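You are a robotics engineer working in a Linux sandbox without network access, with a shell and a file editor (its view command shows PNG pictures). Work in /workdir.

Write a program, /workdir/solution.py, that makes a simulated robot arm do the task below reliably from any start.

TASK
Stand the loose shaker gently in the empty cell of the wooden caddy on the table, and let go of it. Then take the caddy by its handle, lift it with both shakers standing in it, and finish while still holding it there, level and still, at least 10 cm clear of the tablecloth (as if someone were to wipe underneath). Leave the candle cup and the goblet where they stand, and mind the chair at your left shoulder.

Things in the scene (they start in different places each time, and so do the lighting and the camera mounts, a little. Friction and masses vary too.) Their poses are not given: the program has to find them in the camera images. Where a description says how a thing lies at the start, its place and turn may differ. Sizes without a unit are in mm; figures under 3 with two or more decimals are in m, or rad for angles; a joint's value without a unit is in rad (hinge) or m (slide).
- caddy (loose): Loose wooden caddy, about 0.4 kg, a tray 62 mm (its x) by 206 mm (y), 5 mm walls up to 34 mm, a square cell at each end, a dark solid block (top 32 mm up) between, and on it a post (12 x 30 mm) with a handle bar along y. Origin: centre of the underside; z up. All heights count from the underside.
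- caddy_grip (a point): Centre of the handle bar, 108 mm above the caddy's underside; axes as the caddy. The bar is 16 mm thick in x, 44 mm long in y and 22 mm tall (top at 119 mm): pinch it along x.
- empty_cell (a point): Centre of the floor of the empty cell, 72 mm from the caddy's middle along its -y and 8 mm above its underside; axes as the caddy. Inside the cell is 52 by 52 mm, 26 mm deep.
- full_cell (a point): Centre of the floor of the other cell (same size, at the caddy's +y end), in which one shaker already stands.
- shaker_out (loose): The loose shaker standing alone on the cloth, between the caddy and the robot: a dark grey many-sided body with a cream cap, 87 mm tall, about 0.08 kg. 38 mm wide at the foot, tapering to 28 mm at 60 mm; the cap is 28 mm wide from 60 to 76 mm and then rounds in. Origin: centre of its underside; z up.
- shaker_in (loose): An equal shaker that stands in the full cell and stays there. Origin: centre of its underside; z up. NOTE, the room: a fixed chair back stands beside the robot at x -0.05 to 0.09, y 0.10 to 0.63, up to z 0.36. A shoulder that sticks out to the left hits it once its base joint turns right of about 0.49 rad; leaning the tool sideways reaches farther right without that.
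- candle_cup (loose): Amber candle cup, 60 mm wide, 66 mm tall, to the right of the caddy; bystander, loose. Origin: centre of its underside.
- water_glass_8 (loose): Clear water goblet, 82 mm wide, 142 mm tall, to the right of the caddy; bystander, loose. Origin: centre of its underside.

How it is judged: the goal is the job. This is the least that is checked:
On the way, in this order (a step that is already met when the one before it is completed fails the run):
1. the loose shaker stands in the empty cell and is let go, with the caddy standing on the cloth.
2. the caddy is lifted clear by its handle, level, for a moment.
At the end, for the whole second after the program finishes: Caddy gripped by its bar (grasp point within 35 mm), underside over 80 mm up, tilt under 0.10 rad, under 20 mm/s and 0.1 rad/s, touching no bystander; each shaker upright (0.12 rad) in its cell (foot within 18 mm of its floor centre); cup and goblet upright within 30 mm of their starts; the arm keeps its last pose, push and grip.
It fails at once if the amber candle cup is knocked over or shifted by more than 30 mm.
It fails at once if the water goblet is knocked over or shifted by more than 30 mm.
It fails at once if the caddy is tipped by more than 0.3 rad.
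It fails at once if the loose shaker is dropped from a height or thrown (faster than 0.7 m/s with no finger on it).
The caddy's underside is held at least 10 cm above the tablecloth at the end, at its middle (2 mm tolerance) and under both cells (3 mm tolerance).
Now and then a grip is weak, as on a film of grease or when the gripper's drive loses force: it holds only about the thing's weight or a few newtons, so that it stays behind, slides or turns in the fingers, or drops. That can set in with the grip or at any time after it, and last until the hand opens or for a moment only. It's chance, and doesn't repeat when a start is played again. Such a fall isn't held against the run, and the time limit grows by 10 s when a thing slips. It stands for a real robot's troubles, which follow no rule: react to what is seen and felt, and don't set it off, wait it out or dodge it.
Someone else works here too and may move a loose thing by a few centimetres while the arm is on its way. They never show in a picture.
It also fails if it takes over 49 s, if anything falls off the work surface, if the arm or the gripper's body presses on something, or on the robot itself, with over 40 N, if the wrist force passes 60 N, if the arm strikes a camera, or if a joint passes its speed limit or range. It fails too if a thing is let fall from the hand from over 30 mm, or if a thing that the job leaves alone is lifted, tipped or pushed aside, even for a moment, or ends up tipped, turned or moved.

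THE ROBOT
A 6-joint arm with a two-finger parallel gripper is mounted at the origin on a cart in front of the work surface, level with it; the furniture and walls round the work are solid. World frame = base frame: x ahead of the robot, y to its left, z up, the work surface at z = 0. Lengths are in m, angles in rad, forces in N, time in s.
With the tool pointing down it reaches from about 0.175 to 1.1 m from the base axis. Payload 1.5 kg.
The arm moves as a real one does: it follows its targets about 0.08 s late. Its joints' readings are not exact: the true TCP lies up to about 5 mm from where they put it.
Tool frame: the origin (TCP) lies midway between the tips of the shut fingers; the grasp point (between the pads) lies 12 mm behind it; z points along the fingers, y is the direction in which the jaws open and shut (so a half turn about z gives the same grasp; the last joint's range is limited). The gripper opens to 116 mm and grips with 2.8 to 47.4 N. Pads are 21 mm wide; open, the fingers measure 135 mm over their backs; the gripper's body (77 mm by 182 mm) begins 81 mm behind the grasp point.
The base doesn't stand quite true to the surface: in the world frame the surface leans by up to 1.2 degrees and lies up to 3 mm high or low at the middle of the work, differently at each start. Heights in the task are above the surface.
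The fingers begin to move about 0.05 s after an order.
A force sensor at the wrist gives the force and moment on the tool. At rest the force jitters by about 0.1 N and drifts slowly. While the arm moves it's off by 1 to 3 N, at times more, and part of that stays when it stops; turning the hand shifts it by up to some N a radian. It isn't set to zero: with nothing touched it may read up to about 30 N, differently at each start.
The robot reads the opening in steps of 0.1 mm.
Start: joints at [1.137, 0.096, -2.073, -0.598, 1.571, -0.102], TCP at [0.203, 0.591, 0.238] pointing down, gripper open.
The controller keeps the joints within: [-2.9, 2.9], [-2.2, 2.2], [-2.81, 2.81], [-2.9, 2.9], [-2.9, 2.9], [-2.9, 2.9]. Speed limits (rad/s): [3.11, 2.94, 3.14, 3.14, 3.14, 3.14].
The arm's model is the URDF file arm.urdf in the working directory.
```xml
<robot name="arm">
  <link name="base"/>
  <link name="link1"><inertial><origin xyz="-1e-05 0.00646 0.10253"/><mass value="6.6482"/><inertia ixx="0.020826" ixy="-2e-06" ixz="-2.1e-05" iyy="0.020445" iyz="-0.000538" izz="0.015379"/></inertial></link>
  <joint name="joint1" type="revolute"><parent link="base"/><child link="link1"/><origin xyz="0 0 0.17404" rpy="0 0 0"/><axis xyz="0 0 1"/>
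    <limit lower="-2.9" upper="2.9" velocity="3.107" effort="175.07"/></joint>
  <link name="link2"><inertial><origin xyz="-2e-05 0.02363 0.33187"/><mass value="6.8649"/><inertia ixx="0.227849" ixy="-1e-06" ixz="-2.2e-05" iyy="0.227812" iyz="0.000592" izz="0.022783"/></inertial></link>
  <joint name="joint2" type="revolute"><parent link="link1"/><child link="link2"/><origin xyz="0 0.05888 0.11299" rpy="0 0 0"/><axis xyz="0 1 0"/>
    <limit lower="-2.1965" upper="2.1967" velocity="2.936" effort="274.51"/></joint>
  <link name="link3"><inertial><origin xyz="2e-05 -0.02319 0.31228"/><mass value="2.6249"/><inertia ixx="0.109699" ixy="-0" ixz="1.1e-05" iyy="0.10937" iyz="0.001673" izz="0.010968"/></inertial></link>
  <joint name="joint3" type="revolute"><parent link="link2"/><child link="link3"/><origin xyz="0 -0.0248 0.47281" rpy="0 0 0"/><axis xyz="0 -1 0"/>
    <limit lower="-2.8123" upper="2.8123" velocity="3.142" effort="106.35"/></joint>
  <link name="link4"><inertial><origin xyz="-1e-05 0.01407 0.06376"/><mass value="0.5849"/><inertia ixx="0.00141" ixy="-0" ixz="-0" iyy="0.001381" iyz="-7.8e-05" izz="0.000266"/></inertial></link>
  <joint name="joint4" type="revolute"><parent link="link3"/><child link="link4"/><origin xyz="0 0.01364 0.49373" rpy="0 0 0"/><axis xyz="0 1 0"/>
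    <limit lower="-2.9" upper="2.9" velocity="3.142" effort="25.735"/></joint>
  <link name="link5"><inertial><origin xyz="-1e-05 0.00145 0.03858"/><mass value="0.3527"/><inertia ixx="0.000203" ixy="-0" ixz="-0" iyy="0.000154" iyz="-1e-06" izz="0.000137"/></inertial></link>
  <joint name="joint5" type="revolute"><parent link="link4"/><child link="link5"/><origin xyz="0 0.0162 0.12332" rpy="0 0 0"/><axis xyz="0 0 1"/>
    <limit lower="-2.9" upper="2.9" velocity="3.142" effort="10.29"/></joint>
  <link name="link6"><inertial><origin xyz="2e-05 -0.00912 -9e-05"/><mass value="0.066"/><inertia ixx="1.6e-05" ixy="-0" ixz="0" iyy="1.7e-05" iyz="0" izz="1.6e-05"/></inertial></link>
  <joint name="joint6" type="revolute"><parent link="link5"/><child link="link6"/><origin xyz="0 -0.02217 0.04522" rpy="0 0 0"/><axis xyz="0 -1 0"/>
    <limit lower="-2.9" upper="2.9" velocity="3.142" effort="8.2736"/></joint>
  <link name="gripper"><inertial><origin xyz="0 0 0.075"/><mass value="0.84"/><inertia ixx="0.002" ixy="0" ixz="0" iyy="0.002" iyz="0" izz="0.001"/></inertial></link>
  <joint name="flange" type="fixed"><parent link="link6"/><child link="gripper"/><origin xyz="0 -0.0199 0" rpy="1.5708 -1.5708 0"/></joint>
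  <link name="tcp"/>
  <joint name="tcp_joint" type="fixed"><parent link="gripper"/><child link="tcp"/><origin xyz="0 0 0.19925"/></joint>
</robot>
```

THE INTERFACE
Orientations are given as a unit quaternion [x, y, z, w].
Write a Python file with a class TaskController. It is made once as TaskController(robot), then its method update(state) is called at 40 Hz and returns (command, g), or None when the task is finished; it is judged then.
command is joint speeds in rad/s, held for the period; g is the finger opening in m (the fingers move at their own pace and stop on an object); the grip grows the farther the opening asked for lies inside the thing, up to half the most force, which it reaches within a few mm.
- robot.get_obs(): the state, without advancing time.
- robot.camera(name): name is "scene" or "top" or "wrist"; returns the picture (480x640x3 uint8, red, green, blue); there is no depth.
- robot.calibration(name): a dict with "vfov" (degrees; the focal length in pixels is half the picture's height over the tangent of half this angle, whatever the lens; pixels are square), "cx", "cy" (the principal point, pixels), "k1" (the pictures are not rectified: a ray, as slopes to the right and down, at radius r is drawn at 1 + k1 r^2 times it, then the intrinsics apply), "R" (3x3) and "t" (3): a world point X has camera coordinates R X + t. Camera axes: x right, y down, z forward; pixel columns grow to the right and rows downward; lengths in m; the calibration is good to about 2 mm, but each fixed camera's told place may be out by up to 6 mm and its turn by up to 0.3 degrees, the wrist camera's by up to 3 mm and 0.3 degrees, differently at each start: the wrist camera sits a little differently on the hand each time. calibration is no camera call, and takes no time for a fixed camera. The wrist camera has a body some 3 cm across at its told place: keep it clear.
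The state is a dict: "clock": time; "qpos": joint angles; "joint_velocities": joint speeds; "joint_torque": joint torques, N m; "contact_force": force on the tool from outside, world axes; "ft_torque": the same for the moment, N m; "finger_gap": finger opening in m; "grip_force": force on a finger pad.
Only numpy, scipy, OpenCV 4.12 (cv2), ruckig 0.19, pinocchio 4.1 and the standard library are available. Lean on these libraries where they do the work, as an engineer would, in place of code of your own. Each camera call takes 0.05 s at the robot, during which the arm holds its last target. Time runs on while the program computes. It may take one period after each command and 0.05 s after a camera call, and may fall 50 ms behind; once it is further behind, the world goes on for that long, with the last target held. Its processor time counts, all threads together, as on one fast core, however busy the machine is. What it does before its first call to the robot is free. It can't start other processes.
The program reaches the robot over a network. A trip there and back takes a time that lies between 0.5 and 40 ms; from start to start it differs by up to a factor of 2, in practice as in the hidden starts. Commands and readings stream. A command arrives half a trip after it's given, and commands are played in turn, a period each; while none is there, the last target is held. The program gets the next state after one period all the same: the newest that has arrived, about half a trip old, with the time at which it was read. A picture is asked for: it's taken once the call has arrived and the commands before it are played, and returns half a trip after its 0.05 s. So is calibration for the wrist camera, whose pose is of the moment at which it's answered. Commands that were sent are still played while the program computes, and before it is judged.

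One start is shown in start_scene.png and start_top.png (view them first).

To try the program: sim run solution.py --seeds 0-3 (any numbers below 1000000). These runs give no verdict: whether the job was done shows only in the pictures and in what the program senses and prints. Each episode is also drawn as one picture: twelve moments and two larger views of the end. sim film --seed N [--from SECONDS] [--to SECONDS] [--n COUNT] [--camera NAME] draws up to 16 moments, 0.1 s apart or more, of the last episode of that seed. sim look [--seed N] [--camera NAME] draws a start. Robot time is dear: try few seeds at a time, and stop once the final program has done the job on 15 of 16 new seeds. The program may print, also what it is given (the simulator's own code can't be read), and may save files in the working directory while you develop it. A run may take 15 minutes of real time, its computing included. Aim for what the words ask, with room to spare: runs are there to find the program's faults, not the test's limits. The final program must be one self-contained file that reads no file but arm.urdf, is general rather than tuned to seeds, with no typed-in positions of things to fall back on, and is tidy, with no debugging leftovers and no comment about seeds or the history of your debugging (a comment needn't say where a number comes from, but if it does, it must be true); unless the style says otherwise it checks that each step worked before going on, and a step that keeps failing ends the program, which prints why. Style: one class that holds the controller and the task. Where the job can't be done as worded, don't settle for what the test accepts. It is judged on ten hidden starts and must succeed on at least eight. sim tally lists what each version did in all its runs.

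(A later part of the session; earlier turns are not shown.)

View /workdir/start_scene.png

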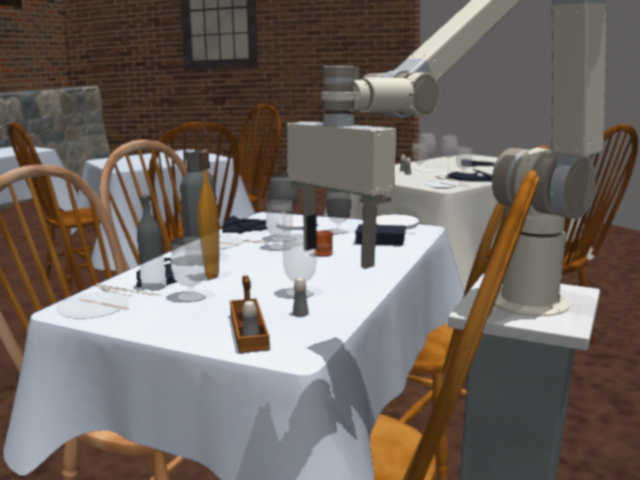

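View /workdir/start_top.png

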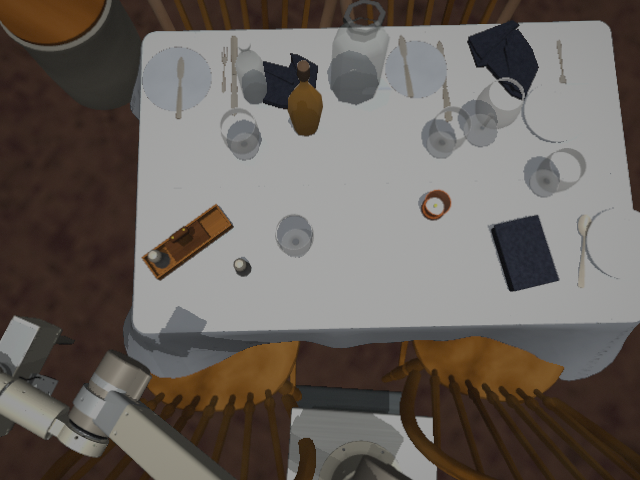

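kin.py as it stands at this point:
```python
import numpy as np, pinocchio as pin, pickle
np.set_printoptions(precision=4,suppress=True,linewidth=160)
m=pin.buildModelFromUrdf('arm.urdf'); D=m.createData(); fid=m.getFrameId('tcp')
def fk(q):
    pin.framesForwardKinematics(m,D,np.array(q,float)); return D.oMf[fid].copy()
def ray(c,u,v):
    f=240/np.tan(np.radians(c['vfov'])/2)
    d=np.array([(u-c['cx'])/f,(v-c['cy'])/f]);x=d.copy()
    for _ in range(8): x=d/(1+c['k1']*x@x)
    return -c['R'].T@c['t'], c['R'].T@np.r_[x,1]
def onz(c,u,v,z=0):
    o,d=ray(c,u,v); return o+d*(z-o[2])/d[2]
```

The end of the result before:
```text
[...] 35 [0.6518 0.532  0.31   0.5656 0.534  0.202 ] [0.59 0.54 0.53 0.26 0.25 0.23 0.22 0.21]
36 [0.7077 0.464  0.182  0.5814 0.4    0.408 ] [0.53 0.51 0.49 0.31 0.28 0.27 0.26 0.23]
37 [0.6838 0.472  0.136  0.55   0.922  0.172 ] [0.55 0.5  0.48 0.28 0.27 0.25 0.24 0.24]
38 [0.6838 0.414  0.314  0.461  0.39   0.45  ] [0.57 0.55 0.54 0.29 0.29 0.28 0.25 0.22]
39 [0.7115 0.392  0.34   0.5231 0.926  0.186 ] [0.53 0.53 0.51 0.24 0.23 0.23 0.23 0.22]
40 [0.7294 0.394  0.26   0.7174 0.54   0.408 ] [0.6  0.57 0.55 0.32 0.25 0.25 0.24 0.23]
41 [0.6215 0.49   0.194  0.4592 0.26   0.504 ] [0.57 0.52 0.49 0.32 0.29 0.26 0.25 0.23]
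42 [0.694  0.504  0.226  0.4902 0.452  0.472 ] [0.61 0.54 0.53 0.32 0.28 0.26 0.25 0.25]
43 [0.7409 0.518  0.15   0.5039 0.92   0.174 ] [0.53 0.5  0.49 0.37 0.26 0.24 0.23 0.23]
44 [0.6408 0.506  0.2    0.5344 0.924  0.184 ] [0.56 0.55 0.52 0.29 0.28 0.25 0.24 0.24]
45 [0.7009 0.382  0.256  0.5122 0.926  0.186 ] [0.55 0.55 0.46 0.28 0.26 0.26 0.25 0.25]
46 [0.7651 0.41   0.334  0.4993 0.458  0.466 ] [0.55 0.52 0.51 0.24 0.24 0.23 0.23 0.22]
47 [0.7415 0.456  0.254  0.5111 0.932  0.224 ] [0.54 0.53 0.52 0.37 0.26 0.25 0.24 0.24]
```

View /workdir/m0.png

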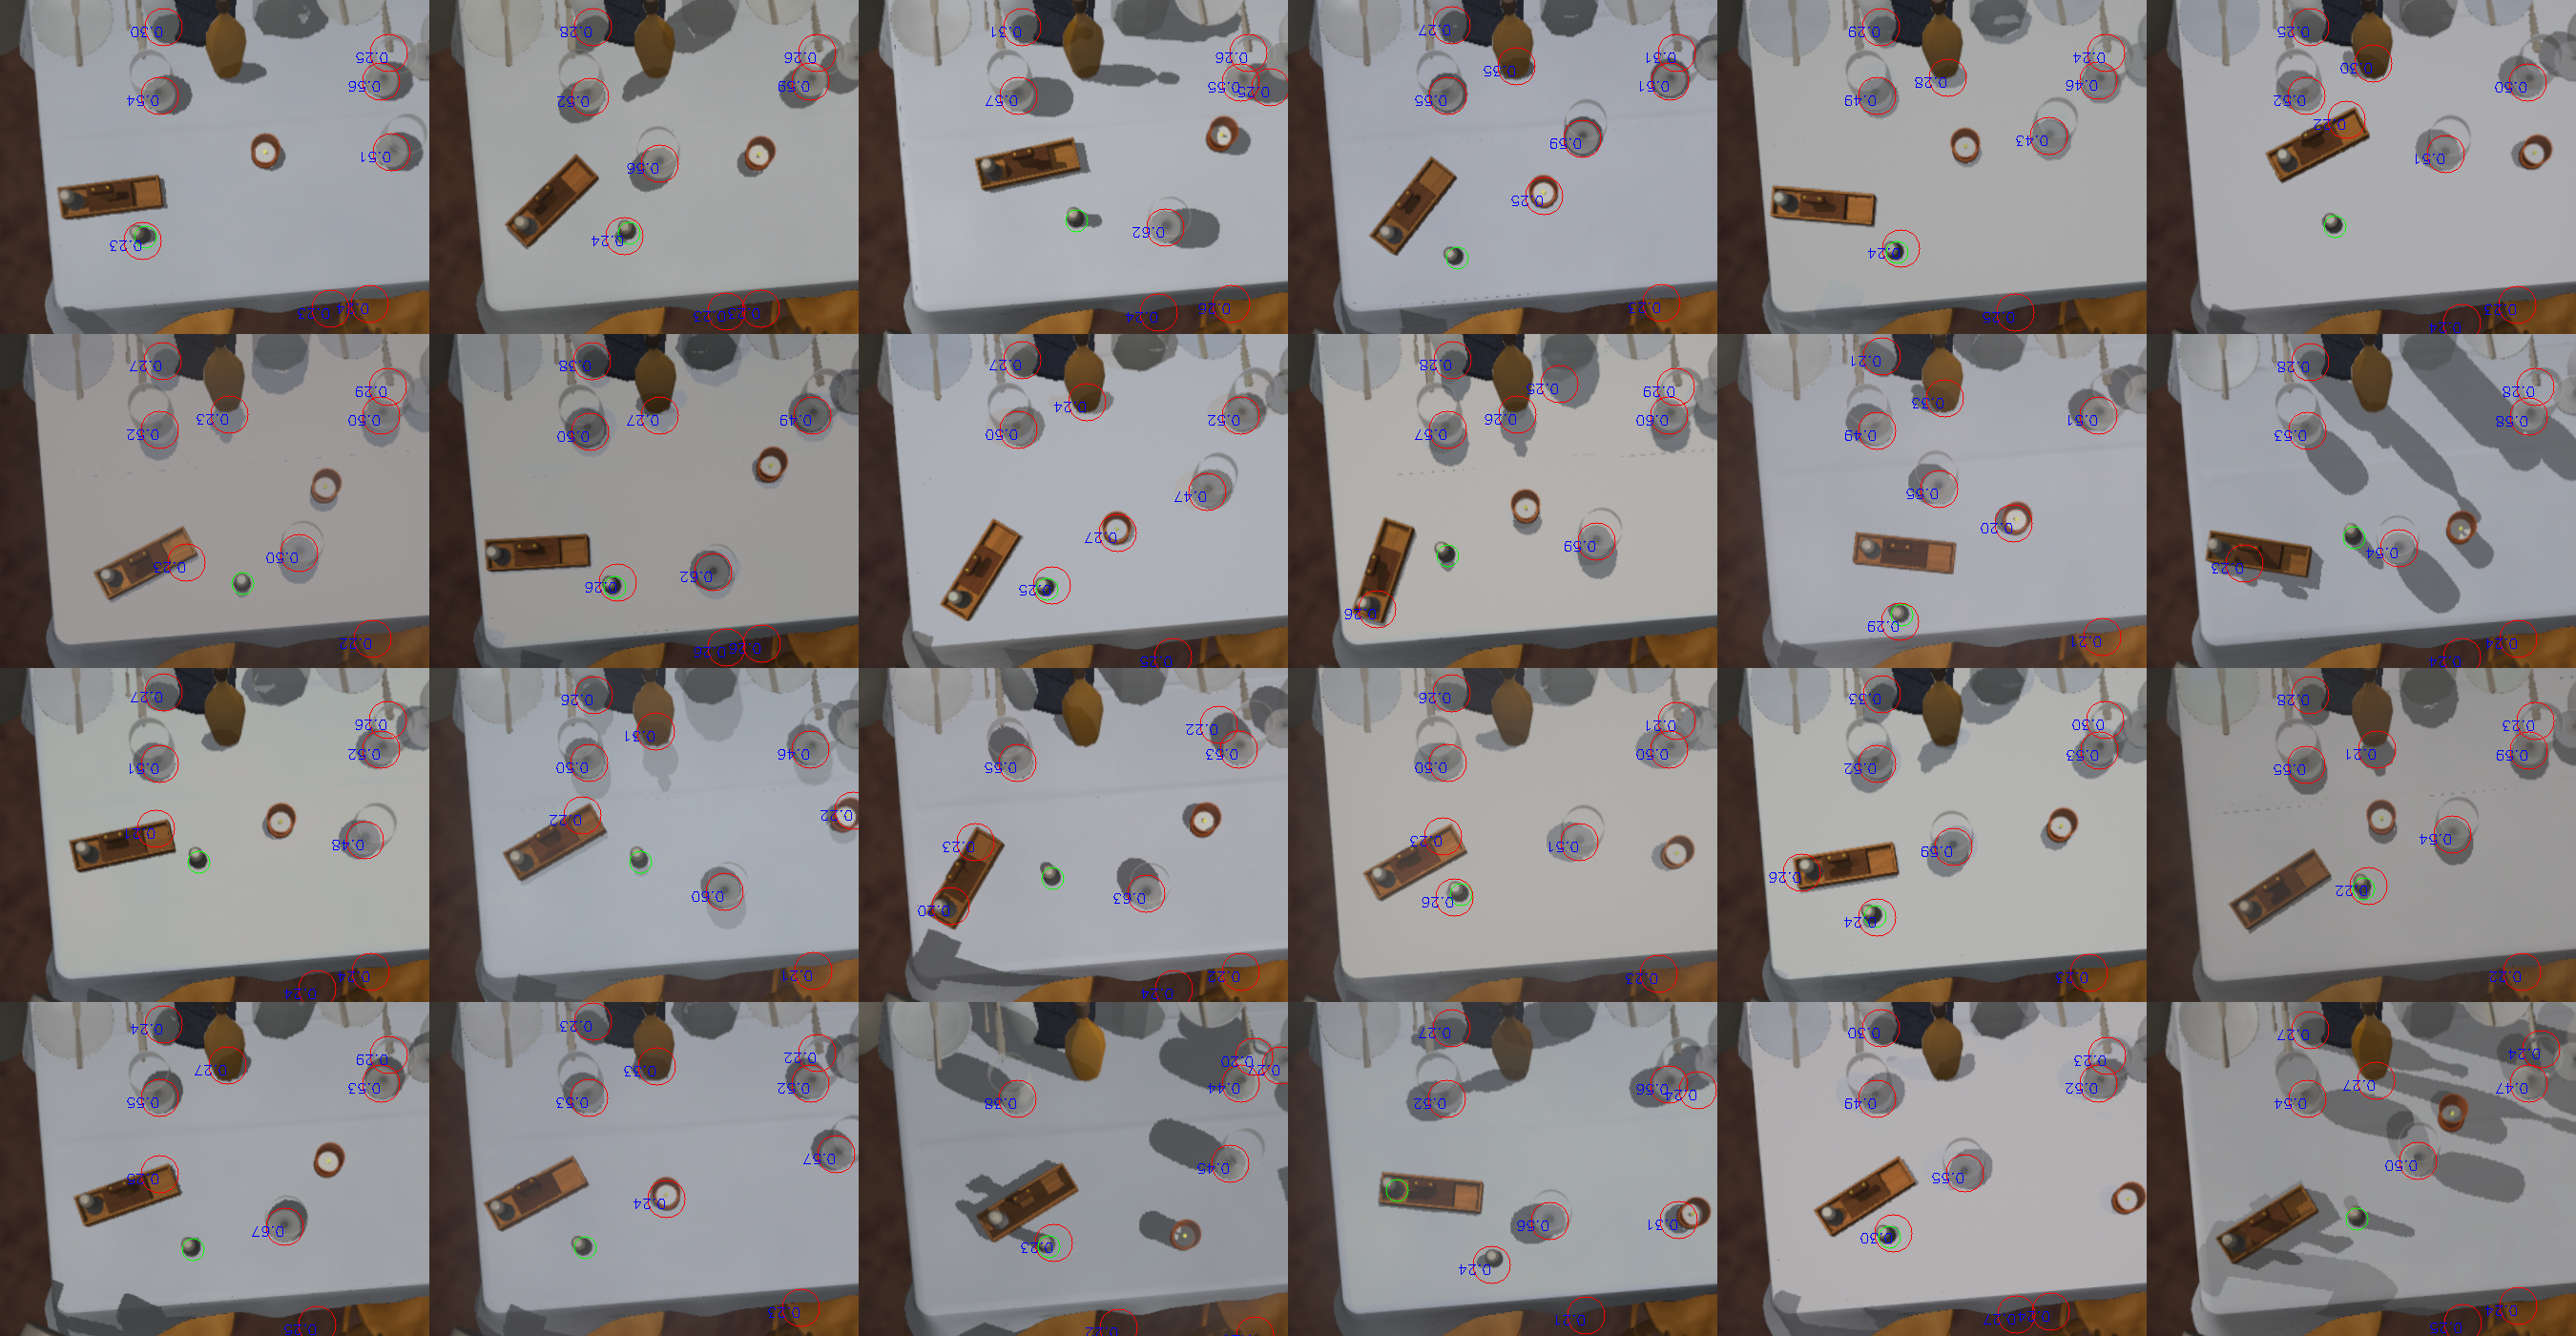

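```bash
cd /workdir; cat > probe1.py <<'E'
import numpy as np, pickle, cv2, pinocchio as pin, sys
sys.path.insert(0,'/workdir')
DT=.025
S=.002
X,Y=np.meshgrid(np.arange(.25,.95,S),np.arange(-.25,.65,S),indexing='ij')
def proj(c,P):
    f=240/np.tan(np.radians(c['vfov'])/2)
    P=P@c['R'].T+c['t']; s=P[...,:2]/P[...,2:]; return s*(1+c['k1']*(s**2).sum(-1,keepdims=True))*f+[c['cx'],c['cy']]
def bird(im,c,z):
    return cv2.remap(im,proj(c,np.stack([X,Y,0*X+z],-1)).astype(np.float32),None,cv2.INTER_LINEAR,borderMode=cv2.BORDER_REPLICATE)
def ring(img,r0,r1,order,soft):
    g=cv2.Sobel(img,-1,0,1)/8+1j*cv2.Sobel(img,-1,1,0)/8
    m=np.abs(g); u=(g/(m+1e-9))**order*m/(m+soft)
    n=int(r1/S)+1; a=np.arange(-n,n+1)*S; k=a[:,None]+1j*a[None]; w=(abs(k)>=r0)&(abs(k)<=r1)
    k=(k/(abs(k)+1e-9))**order*w/w.sum()
    return cv2.filter2D(u.real,-1,k.real)+cv2.filter2D(u.imag,-1,k.imag)
class TaskController:
    def __init__(s,r):
        s.r=r; s.m=pin.buildModelFromUrdf('arm.urdf'); s.d=s.m.createData(); s.f=s.m.getFrameId('tcp'); s.gen=s.run(); s.g=.116; s.pics=[]; s.log=[]
    def update(s,st):
        s.st=st; s.log.append((st,getattr(s,'q',st['qpos']).copy(),s.g)); v=next(s.gen,None)
        return None if v is None else (v,s.g)
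    def ik(s,h,q):
        c,n,cl,sl=np.cos(h[3]),np.sin(h[3]),np.cos(h[4]),np.sin(h[4])
        z=np.array([sl*c,sl*n,-cl]); x=np.array([cl*c,cl*n,sl]); T=pin.SE3(np.c_[x,np.cross(z,x),z],h[:3]+.012*z)
        q=q.copy()
        for _ in range(30):
            pin.framesForwardKinematics(s.m,s.d,q); e=pin.log6(s.d.oMf[s.f].actInv(T)).vector
            if abs(e).max()<1e-6: break
            q+=np.linalg.solve(pin.computeFrameJacobian(s.m,s.d,q,s.f),e)
        return q
    def move(s,h,T):
        h=np.array(h,float); h0=s.h; n=int(T/DT); q=s.q; qs=[]
        for k in range(1,n+1):
            u=k/n; q=s.ik(h0+(h-h0)*u**3*(10-15*u+6*u*u),q); qs.append(q)
        assert min(q[0] for q in qs)>.53
        for q in qs:
            v=(q-s.q)/DT; s.q=q; yield v
        s.h=h
    def wait(s,T):
        for _ in range(int(T/DT)): yield np.zeros(6)
    def pic(s,tag):
        yield from s.wait(.25)
        s.pics.append((tag,s.r.camera('wrist'),s.r.calibration('wrist'),s.r.get_obs(),s.h.copy()))
    def run(s):
        s.q=s.st['qpos'].copy(); pin.framesForwardKinematics(s.m,s.d,s.q); T=s.d.oMf[s.f]; R=T.rotation
        s.h=np.r_[T.translation-.012*R[:,2],np.arctan2(R[1,0],R[0,0]),0]
        im=s.r.camera('top'); c=s.r.calibration('top'); top=(im,c)
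        yield from s.pic('start')
        f=im.astype(np.float32); lum=np.log(f.mean(2)+10); warm=(f[...,0]-f[...,2])/(f[...,0]+f[...,2]+10)
        wood=(bird(warm,c,.025)>.22).astype(np.uint8)
        for k in cv2.findContours(wood,cv2.RETR_LIST,2)[0]:
            r=cv2.minAreaRect(k)
            if 92<max(r[1])<115 and 25<min(r[1])<45: break
        a=np.radians(r[2] if r[1][0]>r[1][1] else r[2]-90); ctr=np.array([.25+r[0][1]*S,-.25+r[0][0]*S]); psi=-a
        cell=ctr+.072*np.array([np.sin(psi),-np.cos(psi)])
        sc=-ring(bird(lum,c,.078),.008,.015,1,.08)+ring(bird(lum,c,0),.016,.021,1,.08)-5*cv2.blur(wood.astype(np.float32),(21,21))
        i=np.unravel_index(sc.argmax(),sc.shape); sh=np.array([X[i],Y[i]])
        def lean(p,q1=.55): return max(0,np.arcsin((.0639+np.sin(q1)*p[0]-np.cos(q1)*p[1])/.229))
        az=.55-np.pi/2; th=lean(sh); print(ctr,psi,sh,th)
        t=np.array([np.sin(th)*np.cos(az),np.sin(th)*np.sin(az),-np.cos(th)]); up=np.array([0,0,1.])
        g=np.r_[sh,.075]; s.g=.07
        yield from s.move([*(g+.08*up-.05*t),az,th],2.4); yield from s.pic('sh_hover')
        yield from s.move([*(g+.035*up-.02*t),az,th],.8); yield from s.pic('sh_near')
        s.g=.028
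        th2=max(th,lean(cell)); yield from s.move([*sh,.17,az,th2],.6)
        yield from s.move([*cell,.17,az,th2],1.2); yield from s.pic('cell')
        s.g=.06; th=np.arcsin(np.sin(lean(ctr))/np.cos(psi-.55))
        yield from s.move([*ctr,.18,psi-np.pi/2,th],1.2); yield from s.pic('bar_hover')
        yield from s.move([*ctr,.145,psi-np.pi/2,th],.6); yield from s.pic('bar_near')
        pickle.dump(dict(top=top,pics=s.pics,log=s.log,ctr=ctr,psi=psi,sh=sh),open('data/p1_%d_%d.pkl'%(sh[0]*1000,sh[1]*1000),'wb'))
E
for s in 20 23 43 10; do sim run probe1.py --seeds $s; done; ls data pics
```

```text
seed 20: ran (9.92 s, 0.05 s of it while the program computed)
  peaks (forces smoothed over 0.04 s; joint_speed as a share of its limit): {'wrist_N': 1.0, 'joint_speed': 0.43}; upsets: ['shaker_out was moved 26 mm at 1.8 s']
  printed:
    [0.51815729 0.28734833] 0.558599303645638 [0.432 0.25 ] 0.3409321447369812
seed 20 drawn, picture: /workdir/pics/film_4_20.png
1 run
seed 23: ran (9.87 s)
  peaks (forces smoothed over 0.04 s; joint_speed as a share of its limit): {'wrist_N': 0.88, 'joint_speed': 0.42}; upsets: ['shaker_out was moved 27 mm at 1.8 s']
  printed:
    [0.47491632 0.38617017] 0.5565992696669885 [0.49  0.204] 0.6918967058615055
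seed 23 drawn, picture: /workdir/pics/film_5_23.png
1 run
seed 43: ran (9.93 s, 0.07 s of it while the program computed)
  peaks (forces smoothed over 0.04 s; joint_speed as a share of its limit): {'wrist_N': 0.97, 'joint_speed': 0.42}
  printed:
    [0.51741171 0.32635291] 1.0303768593040892 [0.514 0.156] 1.0581985875123887
seed 43 drawn, picture: /workdir/pics/film_6_43.png
1 run
seed 10: ran (9.92 s, 0.06 s of it while the program computed)
  peaks (forces smoothed over 0.04 s; joint_speed as a share of its limit): {'wrist_N': 1.3, 'joint_speed': 0.6}
  printed:
    [0.48141058 0.25530237] -0.10308161144363841 [0.356 0.264] 0.1089937500815447
seed 10 drawn, picture: /workdir/pics/film_7_10.png
1 run
data:
looks.pkl
p0_0.pkl
p0_1.pkl
p0_2.pkl
p1_356_264.pkl
p1_432_250.pkl
p1_490_204.pkl
p1_514_156.pkl

pics:
film_4_20.png
film_5_23.png
film_6_43.png
film_7_10.png
look_1.png
look_2.png
look_3.png
look_4.png
look_5.png
look_6.png
look_7.png
```

```bash
cd /workdir; python3 -c "
import pickle,glob,cv2,numpy as np
rows=[]
for f in sorted(glob.glob('data/p1_*')):
    d=pickle.load(open(f,'rb')); rows.append(np.hstack([p[1][...,::-1] for p in d['pics'][1:5]]))
cv2.imwrite('m.png',np.vstack(rows))"
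```

View /workdir/m.png

View /workdir/pics/film_6_43.png

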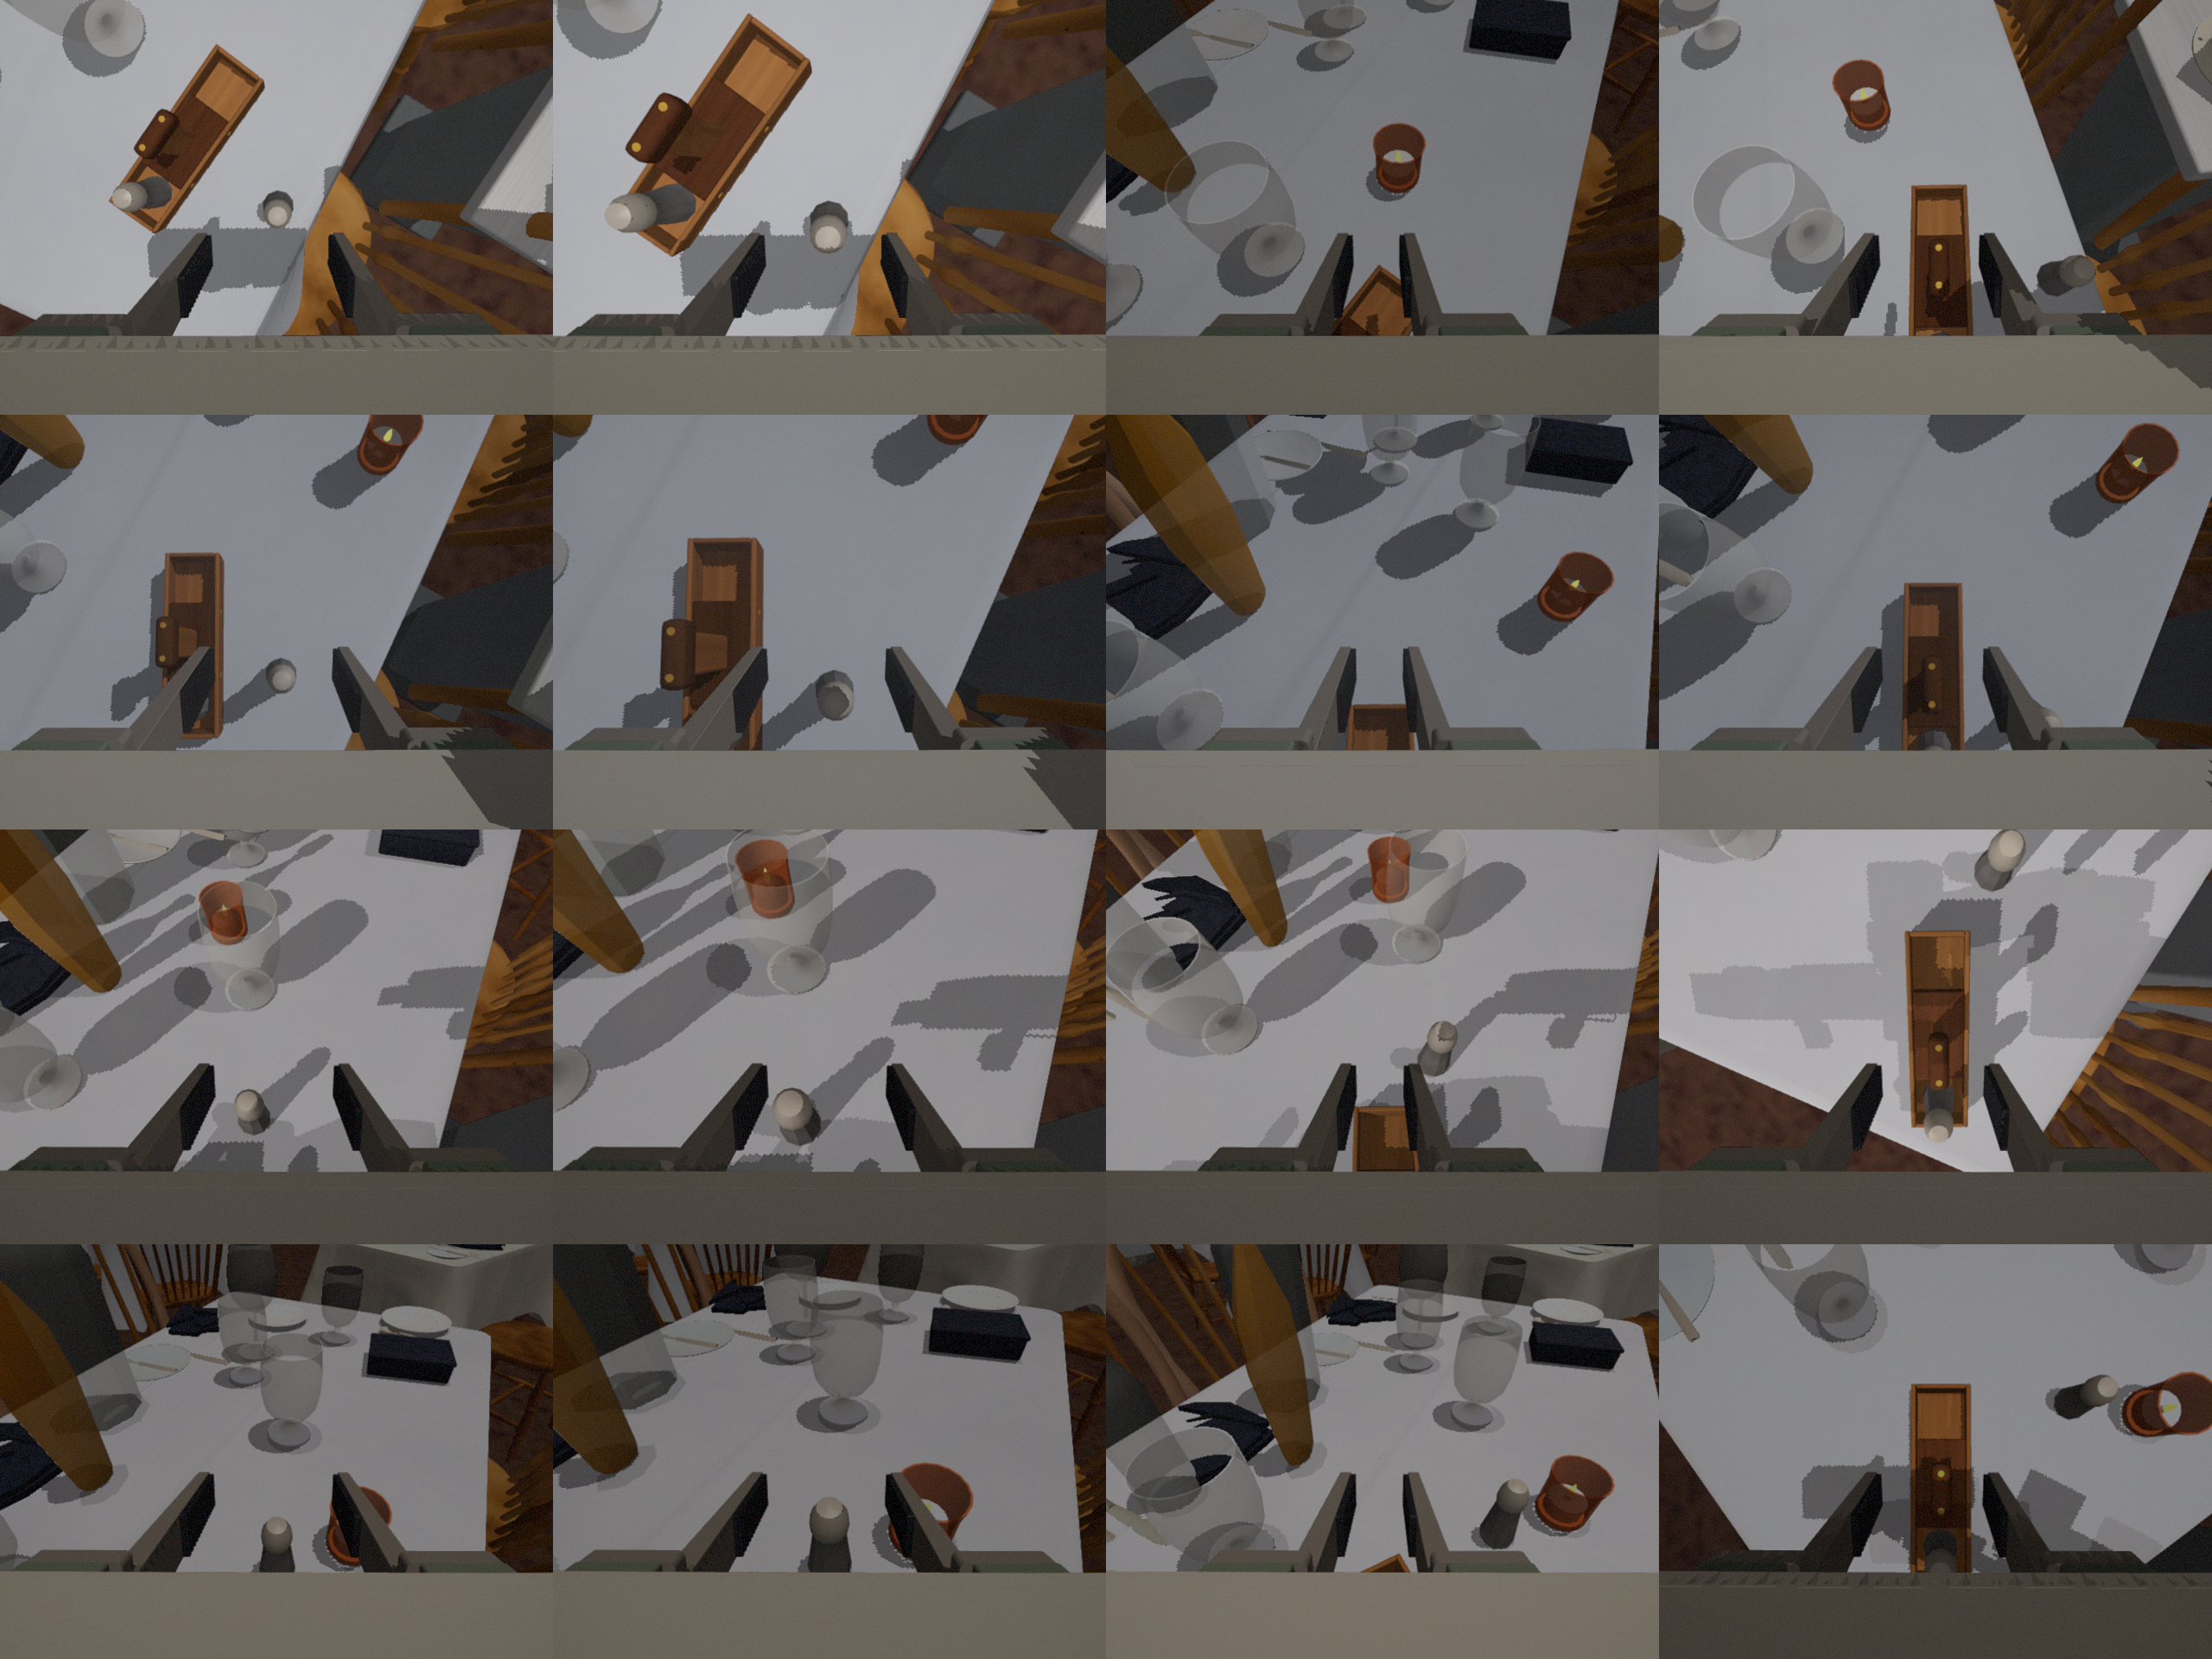

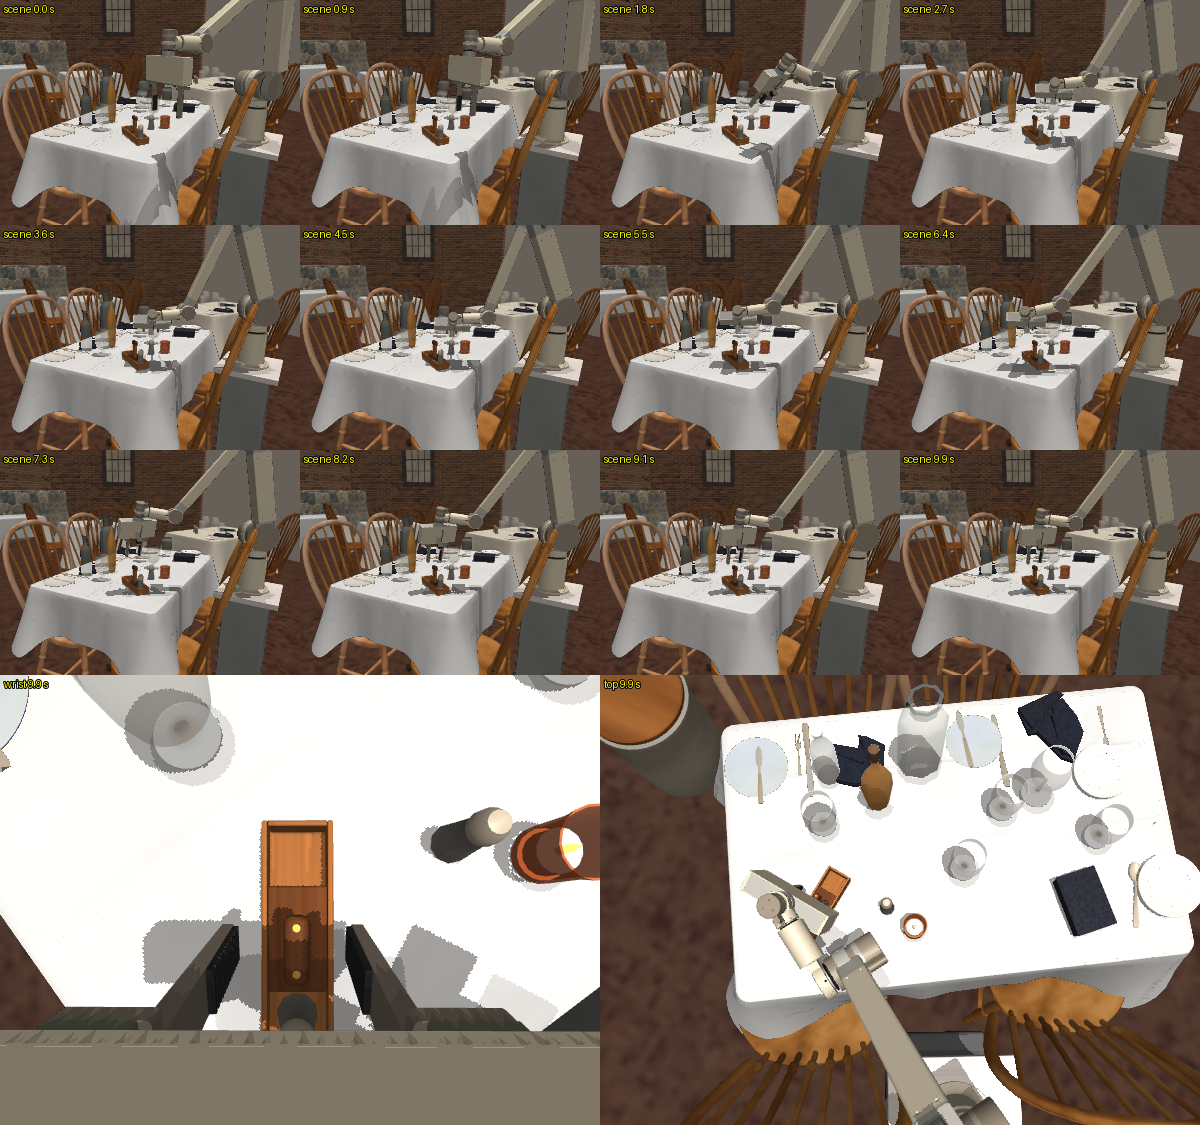

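```bash
cd /workdir; python3 -c "
from kin import *
import glob,cv2
try:
    import matplotlib; print('mpl')
except Exception as e: print(e)
for f in sorted(glob.glob('data/p1_*'))[::3]:
    d=pickle.load(open(f,'rb'))
    for st,q,g in d['log'][::6]:
        print('%.2f'%st['clock'],(fk(st['qpos']).translation-fk(q).translation)*1000,st['contact_force']-d['log'][0][0]['contact_force'],g,st['finger_gap'],round(st['joint_torque'][0],2))
    for p in d['pics']: print(p[0],p[3]['qpos'],p[3]['clock'])
o=[]
for f in sorted(glob.glob('data/p1_*')):
    d=pickle.load(open(f,'rb')); o.append(cv2.resize(d['pics'][2][1][200:400,220:420,::-1],None,fx=3,fy=3,interpolation=cv2.INTER_CUBIC))
cv2.imwrite('m.png',np.clip(np.hstack(o)*1.4,0,255))
"
```

View /workdir/m.png

```text
No module named 'matplotlib'
0.00 [0. 0. 0.] [0. 0. 0.] 0.116 0.11597600000000001 -0.32
0.20 [ 0.0061 -0.0025  0.0053] [ 0.0426 -0.0316 -0.089 ] 0.116 0.11597600000000001 -0.37
0.47 [-0.0191  0.0193  0.0174] [ 0.0622 -0.0734 -0.148 ] 0.07 0.11597600000000001 -0.29
0.62 [-0.7942  1.6619  0.2447] [0.0333 0.1022 0.1795] 0.07 0.10180600000000001 -6.15
0.77 [-2.8244  6.4058  1.2757] [-0.306   0.4687 -0.5567] 0.07 0.082404 -14.36
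0.92 [-4.4855  9.2182  1.6271] [-0.3185  1.5845 -0.1566] 0.07 0.070741 -13.65
1.07 [-6.2716 13.1492  2.3327] [ 0.3647  0.7474 -0.3991] 0.07 0.069978 -14.56
1.22 [-7.89   16.6351  2.8818] [ 1.1276  1.602  -2.0201] 0.07 0.069978 -14.89
1.37 [-9.0484 19.1739  3.2596] [0.1978 1.7807 2.6303] 0.07 0.069978 -14.92
1.52 [-9.7238 20.6527  3.4688] [ 3.0649  1.4699 -0.0261] 0.07 0.069978 -14.73
1.67 [-9.8563 20.9267  3.4927] [ 1.277   3.5282 -1.8223] 0.07 0.069978 -14.12
1.82 [-9.3847 20.0142  3.3688] [ 3.1732  2.7584 -0.7773] 0.07 0.069978 -13.03
1.97 [-8.1363 18.1339  3.2787] [2.2183 4.029  0.0283] 0.07 0.069978 -11.5
2.12 [-5.5811 15.9327  3.8313] [ 5.4752  1.0765 -1.3816] 0.07 0.069978 -9.61
2.27 [-3.2292 12.5414  3.7237] [ 5.0119  1.1929 -0.695 ] 0.07 0.069978 -7.82
2.42 [-1.2737  8.6214  3.1327] [ 4.549   0.7393 -0.7117] 0.07 0.069978 -6.5
2.57 [0.3899 5.0267 2.5627] [4.8051 0.1694 1.5198] 0.07 0.069978 -6.38
2.72 [0.7897 1.9055 1.4839] [ 4.6199  1.1239 -0.2578] 0.07 0.069978 -7.19
2.87 [0.6728 0.9099 1.0363] [4.6102 1.0318 0.0509] 0.07 0.069978 -9.08
3.02 [0.4981 0.7408 0.8912] [4.7014 1.1452 0.0871] 0.07 0.069978 -9.72
3.23 [0.2304 0.6531 2.9013] [4.6267 0.7052 0.2655] 0.07 0.069978 -11.69
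3.38 [ 0.5692  1.0029 13.0819] [5.1151 1.1237 0.9454] 0.07 0.069978 -10.53
3.52 [ 0.6706  1.1156 17.0169] [ 4.5225  0.6756 -0.352 ] 0.07 0.069978 -10.25
3.67 [-0.373   0.2184 12.1936] [5.0343 0.057  0.4681] 0.07 0.069978 -9.56
3.83 [-1.3277 -0.8541  2.8618] [4.9054 0.9829 0.3612] 0.07 0.069978 -8.96
3.98 [-0.4815 -0.4727 -0.1284] [4.7708 1.1114 0.3123] 0.07 0.069978 -8.85
4.12 [-0.1457 -0.2716  0.1352] [ 4.6495  0.9075 -0.163 ] 0.07 0.069978 -8.2
4.33 [ 0.6936 -1.4056 -2.4572] [4.2438 0.8068 0.2107] 0.028 0.064746 28.04
4.47 [ -0.2219  -7.6605 -13.6983] [ 4.5962 -1.1427 -0.899 ] 0.028 0.046216 41.22
4.62 [-0.7705 -4.6889 -9.9117] [ 6.0409 -0.4744  1.1198] 0.028 0.029866 -5.56
4.78 [-0.5549  0.3825 -0.8993] [ 4.2042  1.56   -0.324 ] 0.028 0.028122 -13.72
4.92 [-1.8015  0.8107  0.3662] [4.8259 0.2757 0.1692] 0.028 0.028013000000000003 -13.51
5.08 [-7.9241  4.4115  0.3594] [ 4.6478 -0.0514 -0.4266] 0.028 0.028013000000000003 -20.27
5.22 [-10.6803   9.808    2.1851] [ 4.1795 -0.3257  0.4036] 0.028 0.028013000000000003 -18.8
5.38 [-11.9743  12.0072   3.1241] [ 6.0517  0.5302 -0.1522] 0.028 0.028013000000000003 -14.99
5.53 [-12.5881   8.9986   1.0179] [5.4642 0.5629 0.0012] 0.028 0.028013000000000003 -9.45
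5.67 [-10.4317   3.9026  -1.493 ] [ 5.0676 -0.4246  0.0363] 0.028 0.028013000000000003 -4.84
5.83 [-4.3057  0.2474 -1.3381] [ 5.3875 -1.211  -0.1662] 0.028 0.028013000000000003 -2.69
5.97 [-0.2134 -0.698  -0.2136] [5.2254 0.2046 0.0371] 0.028 0.028013000000000003 -6.56
6.12 [ 0.1223 -0.4743  0.1199] [5.0606 0.0461 0.086 ] 0.028 0.028013000000000003 -2.58
6.33 [ 0.1751 -0.6208  0.1619] [ 5.0625 -0.028   0.0249] 0.06 0.028994000000000002 -0.34
6.48 [ 1.0355 -3.1755 -0.0916] [ 4.9112 -0.4349  0.6415] 0.06 0.045344 7.57
6.63 [-0.3337 -8.4763 -3.7451] [ 5.7949  0.2832 -0.2764] 0.06 0.058969 10.57
6.78 [  0.0495 -10.5957  -3.3947] [ 5.0765 -1.2816  0.6055] 0.06 0.05995 8.18
6.93 [ 2.1221 -9.6444  1.2089] [ 5.0931 -1.9396  1.5667] 0.06 0.05995 4.62
7.08 [ 2.9533 -5.6577  2.7778] [ 4.8077 -0.4042  0.1063] 0.06 0.05995 -7.64
7.23 [ 2.7628 -0.8425  2.9444] [ 5.5924 -2.6323 -0.1715] 0.06 0.05995 -10.46
7.38 [2.5261 2.0353 2.8998] [ 5.0441 -1.1741  0.2706] 0.06 0.05995 -9.97
7.53 [1.2747 1.6217 1.8579] [ 4.7829 -1.5308  0.6458] 0.06 0.05995 -9.89
7.68 [1.1382 1.03   1.5892] [ 5.0696 -1.7172  0.1718] 0.06 0.05995 -9.88
7.89 [0.9955 0.6159 4.7472] [ 4.6742 -1.5831  0.1728] 0.06 0.05995 -10.08
8.04 [ 3.1057  1.8989 12.4043] [ 5.1147 -2.0619  0.7679] 0.06 0.05995 -10.16
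8.19 [1.3312 0.7542 6.7912] [ 3.3981 -0.2966  0.0517] 0.06 0.05995 -9.94
8.34 [-0.6836 -0.526  -1.3991] [ 4.8756 -1.5218 -0.0748] 0.06 0.05995 -9.8
8.49 [-0.2459 -0.2605 -1.3535] [ 5.1467 -1.5292  0.17  ] 0.06 0.05995 -9.57
start [ 1.1375  0.096  -2.0738 -0.5975  1.5708 -0.1025] 0.3583
sh_hover [ 0.5631 -0.2279 -2.4887 -0.6909  1.4619  1.5833] 3.1
sh_near [ 0.5546 -0.0302 -2.5506 -0.9492  1.4619  1.5763] 4.2
cell [ 0.5495  0.1402 -2.4337 -1.003   0.8269  1.5714] 6.2583
bar_hover [ 0.5507  0.1776 -2.0905 -0.3311  1.1288  2.3078] 7.7417
bar_near [ 0.5501  0.2394 -2.1144 -0.4102  1.1291  2.308 ] 8.6167
0.00 [0. 0. 0.] [0. 0. 0.] 0.116 0.11597600000000001 0.15
0.20 [ 0.0008 -0.0075 -0.0162] [ 0.0413  0.0445 -0.1218] 0.116 0.11597600000000001 0.14
0.47 [-0.0322  0.0141 -0.0003] [0.0622 0.0852 0.0087] 0.07 0.11597600000000001 0.08
0.62 [-1.4071  2.2901  0.571 ] [-0.2899  0.1898 -0.04  ] 0.07 0.10180600000000001 -9.55
0.78 [-4.2877  7.5385  1.9021] [0.5777 1.8269 0.303 ] 0.07 0.082404 -15.42
0.93 [-7.3919 10.9342  2.5252] [0.7157 0.8195 0.2311] 0.07 0.070741 -14.82
1.07 [-10.9423  15.9319   3.9108] [ 0.067   1.1355 -0.0361] 0.07 0.069978 -14.87
1.23 [-13.7678  19.9222   4.965 ] [1.9285 1.642  1.3199] 0.07 0.069978 -13.3
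1.38 [-16.0399  22.7194   5.634 ] [ 0.6452 -2.5161  1.3486] 0.07 0.069978 -11.03
1.52 [-17.5024  24.299    7.5735] [-0.1677 -1.7745  1.349 ] 0.07 0.069978 -9.42
1.68 [-17.9196  24.8943   8.997 ] [ 1.5055 -3.697   1.7318] 0.07 0.069978 -10.13
1.82 [-17.5392  23.9522   7.1998] [ 2.6058 -2.4264  2.0363] 0.07 0.069978 -12.23
1.98 [-18.1649  19.4607   3.6495] [ 2.7686 -2.1664  0.9008] 0.07 0.069978 -13.17
2.12 [-16.279   15.3783   1.5163] [ 1.1041 -6.2632  2.4076] 0.07 0.069978 -11.71
2.27 [-12.4004  11.4113   1.3669] [ 2.1644 -3.2256  0.4494] 0.07 0.069978 -8.99
2.42 [-8.5454  6.8052  1.4741] [-1.3901 -4.6808  2.991 ] 0.07 0.069978 -6.7
2.58 [-5.025   2.6621  1.6082] [ 0.0124 -5.2896  2.3242] 0.07 0.069978 -5.77
2.73 [-2.714  -0.2994  1.4373] [ 0.0573 -5.1056  2.7588] 0.07 0.069978 -6.53
2.88 [-1.2403 -0.4958  0.937 ] [-0.7167 -4.5072  2.9468] 0.07 0.069978 -8.04
3.02 [-0.5179 -0.0605  0.4985] [-0.2557 -4.5009  3.3531] 0.07 0.069978 -8.19
3.23 [-0.3356  0.9776  2.089 ] [-0.2614 -4.6226  3.5457] 0.07 0.069978 -11.83
3.38 [-0.5537  4.0852  9.3022] [-0.1163 -5.198   4.0555] 0.07 0.069978 -13.25
3.53 [ 1.5708  7.304  14.762 ] [ 0.1605 -4.4509  3.2103] 0.07 0.069978 -11.68
3.68 [ 2.2756  6.1603 10.9853] [-0.5287 -5.2201  2.4001] 0.07 0.069978 -8.25
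3.83 [2.6105 2.8425 2.6855] [-1.1012 -5.2021  3.0731] 0.07 0.069978 -6.05
3.98 [2.6249 1.3911 0.1643] [-0.2541 -4.7961  3.7843] 0.07 0.069978 -7.08
4.13 [ 1.0439  0.3501 -0.6665] [-0.3728 -4.5353  3.3816] 0.07 0.069978 -5.71
4.33 [-0.1353  1.0788 -3.7297] [-0.0833 -4.9003  2.3735] 0.028 0.064746 -9.74
4.48 [ -1.5263   4.7243 -11.5796] [-0.9839 -3.7928  2.4854] 0.028 0.046216 -13.52
4.63 [-0.8252  4.0886 -8.0031] [-0.235  -2.7033  2.7141] 0.028 0.029866 -8.41
4.78 [1.3789 1.271  2.9452] [-0.0423 -4.5023  3.0976] 0.028 0.028122 -6.16
4.93 [-0.0178 -1.7592  3.0118] [-0.1865 -4.6149  2.6946] 0.028 0.028013000000000003 -1.59
5.08 [ -6.7592 -12.8824  -1.1796] [-0.6084 -5.0073  3.189 ] 0.028 0.028013000000000003 17.08
5.23 [ -9.1328 -19.0938  -1.5527] [-0.9122 -6.1931  2.6373] 0.028 0.028013000000000003 13.91
5.38 [ -9.6925 -21.6786  -0.6537] [-0.2686 -3.8367  1.8233] 0.028 0.028013000000000003 11.45
5.53 [ -8.3155 -19.7646  -0.2141] [-1.15   -4.6913  2.9514] 0.028 0.028013000000000003 9.09
5.68 [ -5.1568 -14.2243   0.0858] [-1.6114 -4.6883  1.9764] 0.028 0.028013000000000003 7.62
5.83 [-1.629  -7.3092  0.0941] [ 0.2125 -4.4131  2.6314] 0.028 0.028013000000000003 8.14
5.98 [ 0.304  -2.0187  0.314 ] [ 0.0421 -4.6328  3.1669] 0.028 0.028013000000000003 8.54
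6.13 [-0.0611 -1.2549  0.1707] [-0.4235 -4.7242  2.7467] 0.028 0.028013000000000003 9.94
6.34 [-0.0249 -0.6147  0.2822] [-0.2068 -4.8989  3.0158] 0.06 0.028994000000000002 9.79
6.49 [3.672  0.1212 0.0464] [ 0.1673 -4.9413  2.6176] 0.06 0.045344 8.24
6.64 [ 7.8723  1.6793 -1.3998] [-0.2086 -4.6138  2.81  ] 0.06 0.058969 -7.26
6.79 [ 7.2678  2.1834 -3.459 ] [-0.1399 -3.8295  2.8861] 0.06 0.05995 -16.37
6.94 [ 6.9383  1.5952 -3.5027] [-1.2038 -3.2512  3.5384] 0.06 0.05995 -14.35
7.09 [7.2017 2.6051 0.0111] [ 1.8202 -4.8042  2.7523] 0.06 0.05995 -9.32
7.24 [5.5121 3.7371 2.0668] [ 0.3226 -4.1922  1.1717] 0.06 0.05995 -5.46
7.39 [1.9274 4.3352 1.2276] [ 0.9031 -3.3316  0.5108] 0.06 0.05995 -6.86
7.54 [1.1393 3.9001 0.9604] [ 0.632  -3.7782  0.7068] 0.06 0.05995 -9.3
7.69 [1.3991 2.6658 1.3074] [ 0.5684 -3.3089  0.8055] 0.06 0.05995 -9.36
7.90 [0.521  0.7097 4.4806] [ 0.9471 -3.6883  0.7194] 0.06 0.05995 -9.19
8.05 [ 1.211   0.8538 13.7873] [ 0.5496 -3.1327  1.923 ] 0.06 0.05995 -9.66
8.20 [0.1415 0.046  7.0496] [ 0.2752 -3.9532  1.5346] 0.06 0.05995 -9.21
8.35 [-0.8928 -0.6828 -1.9876] [ 0.0977 -3.3195  0.2022] 0.06 0.05995 -9.04
8.50 [-0.5066 -0.4321 -1.7637] [ 0.4882 -3.6498  0.6475] 0.06 0.05995 -8.81
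start [ 1.1375  0.096  -2.0738 -0.5975  1.5708 -0.1025] 0.3583
sh_hover [ 0.6341  0.2453 -2.3771 -0.9063  0.5192  1.7402] 3.1083
sh_near [ 0.5834  0.451  -2.3846 -1.2031  0.5136  1.6403] 4.2083
cell [ 0.6717  0.4354 -2.0711 -0.7218  0.5254  1.8165] 6.2667
bar_hover [ 0.5519  0.1961 -2.2281 -0.9884  1.3231  1.0744] 7.75
bar_near [ 0.5499  0.2711 -2.2459 -1.0753  1.3232  1.0741] 8.6333
[ WARN:0@0.412] global loadsave.cpp:1063 imwrite_ Unsupported depth image for selected encoder is fallbacked to CV_8U.
```

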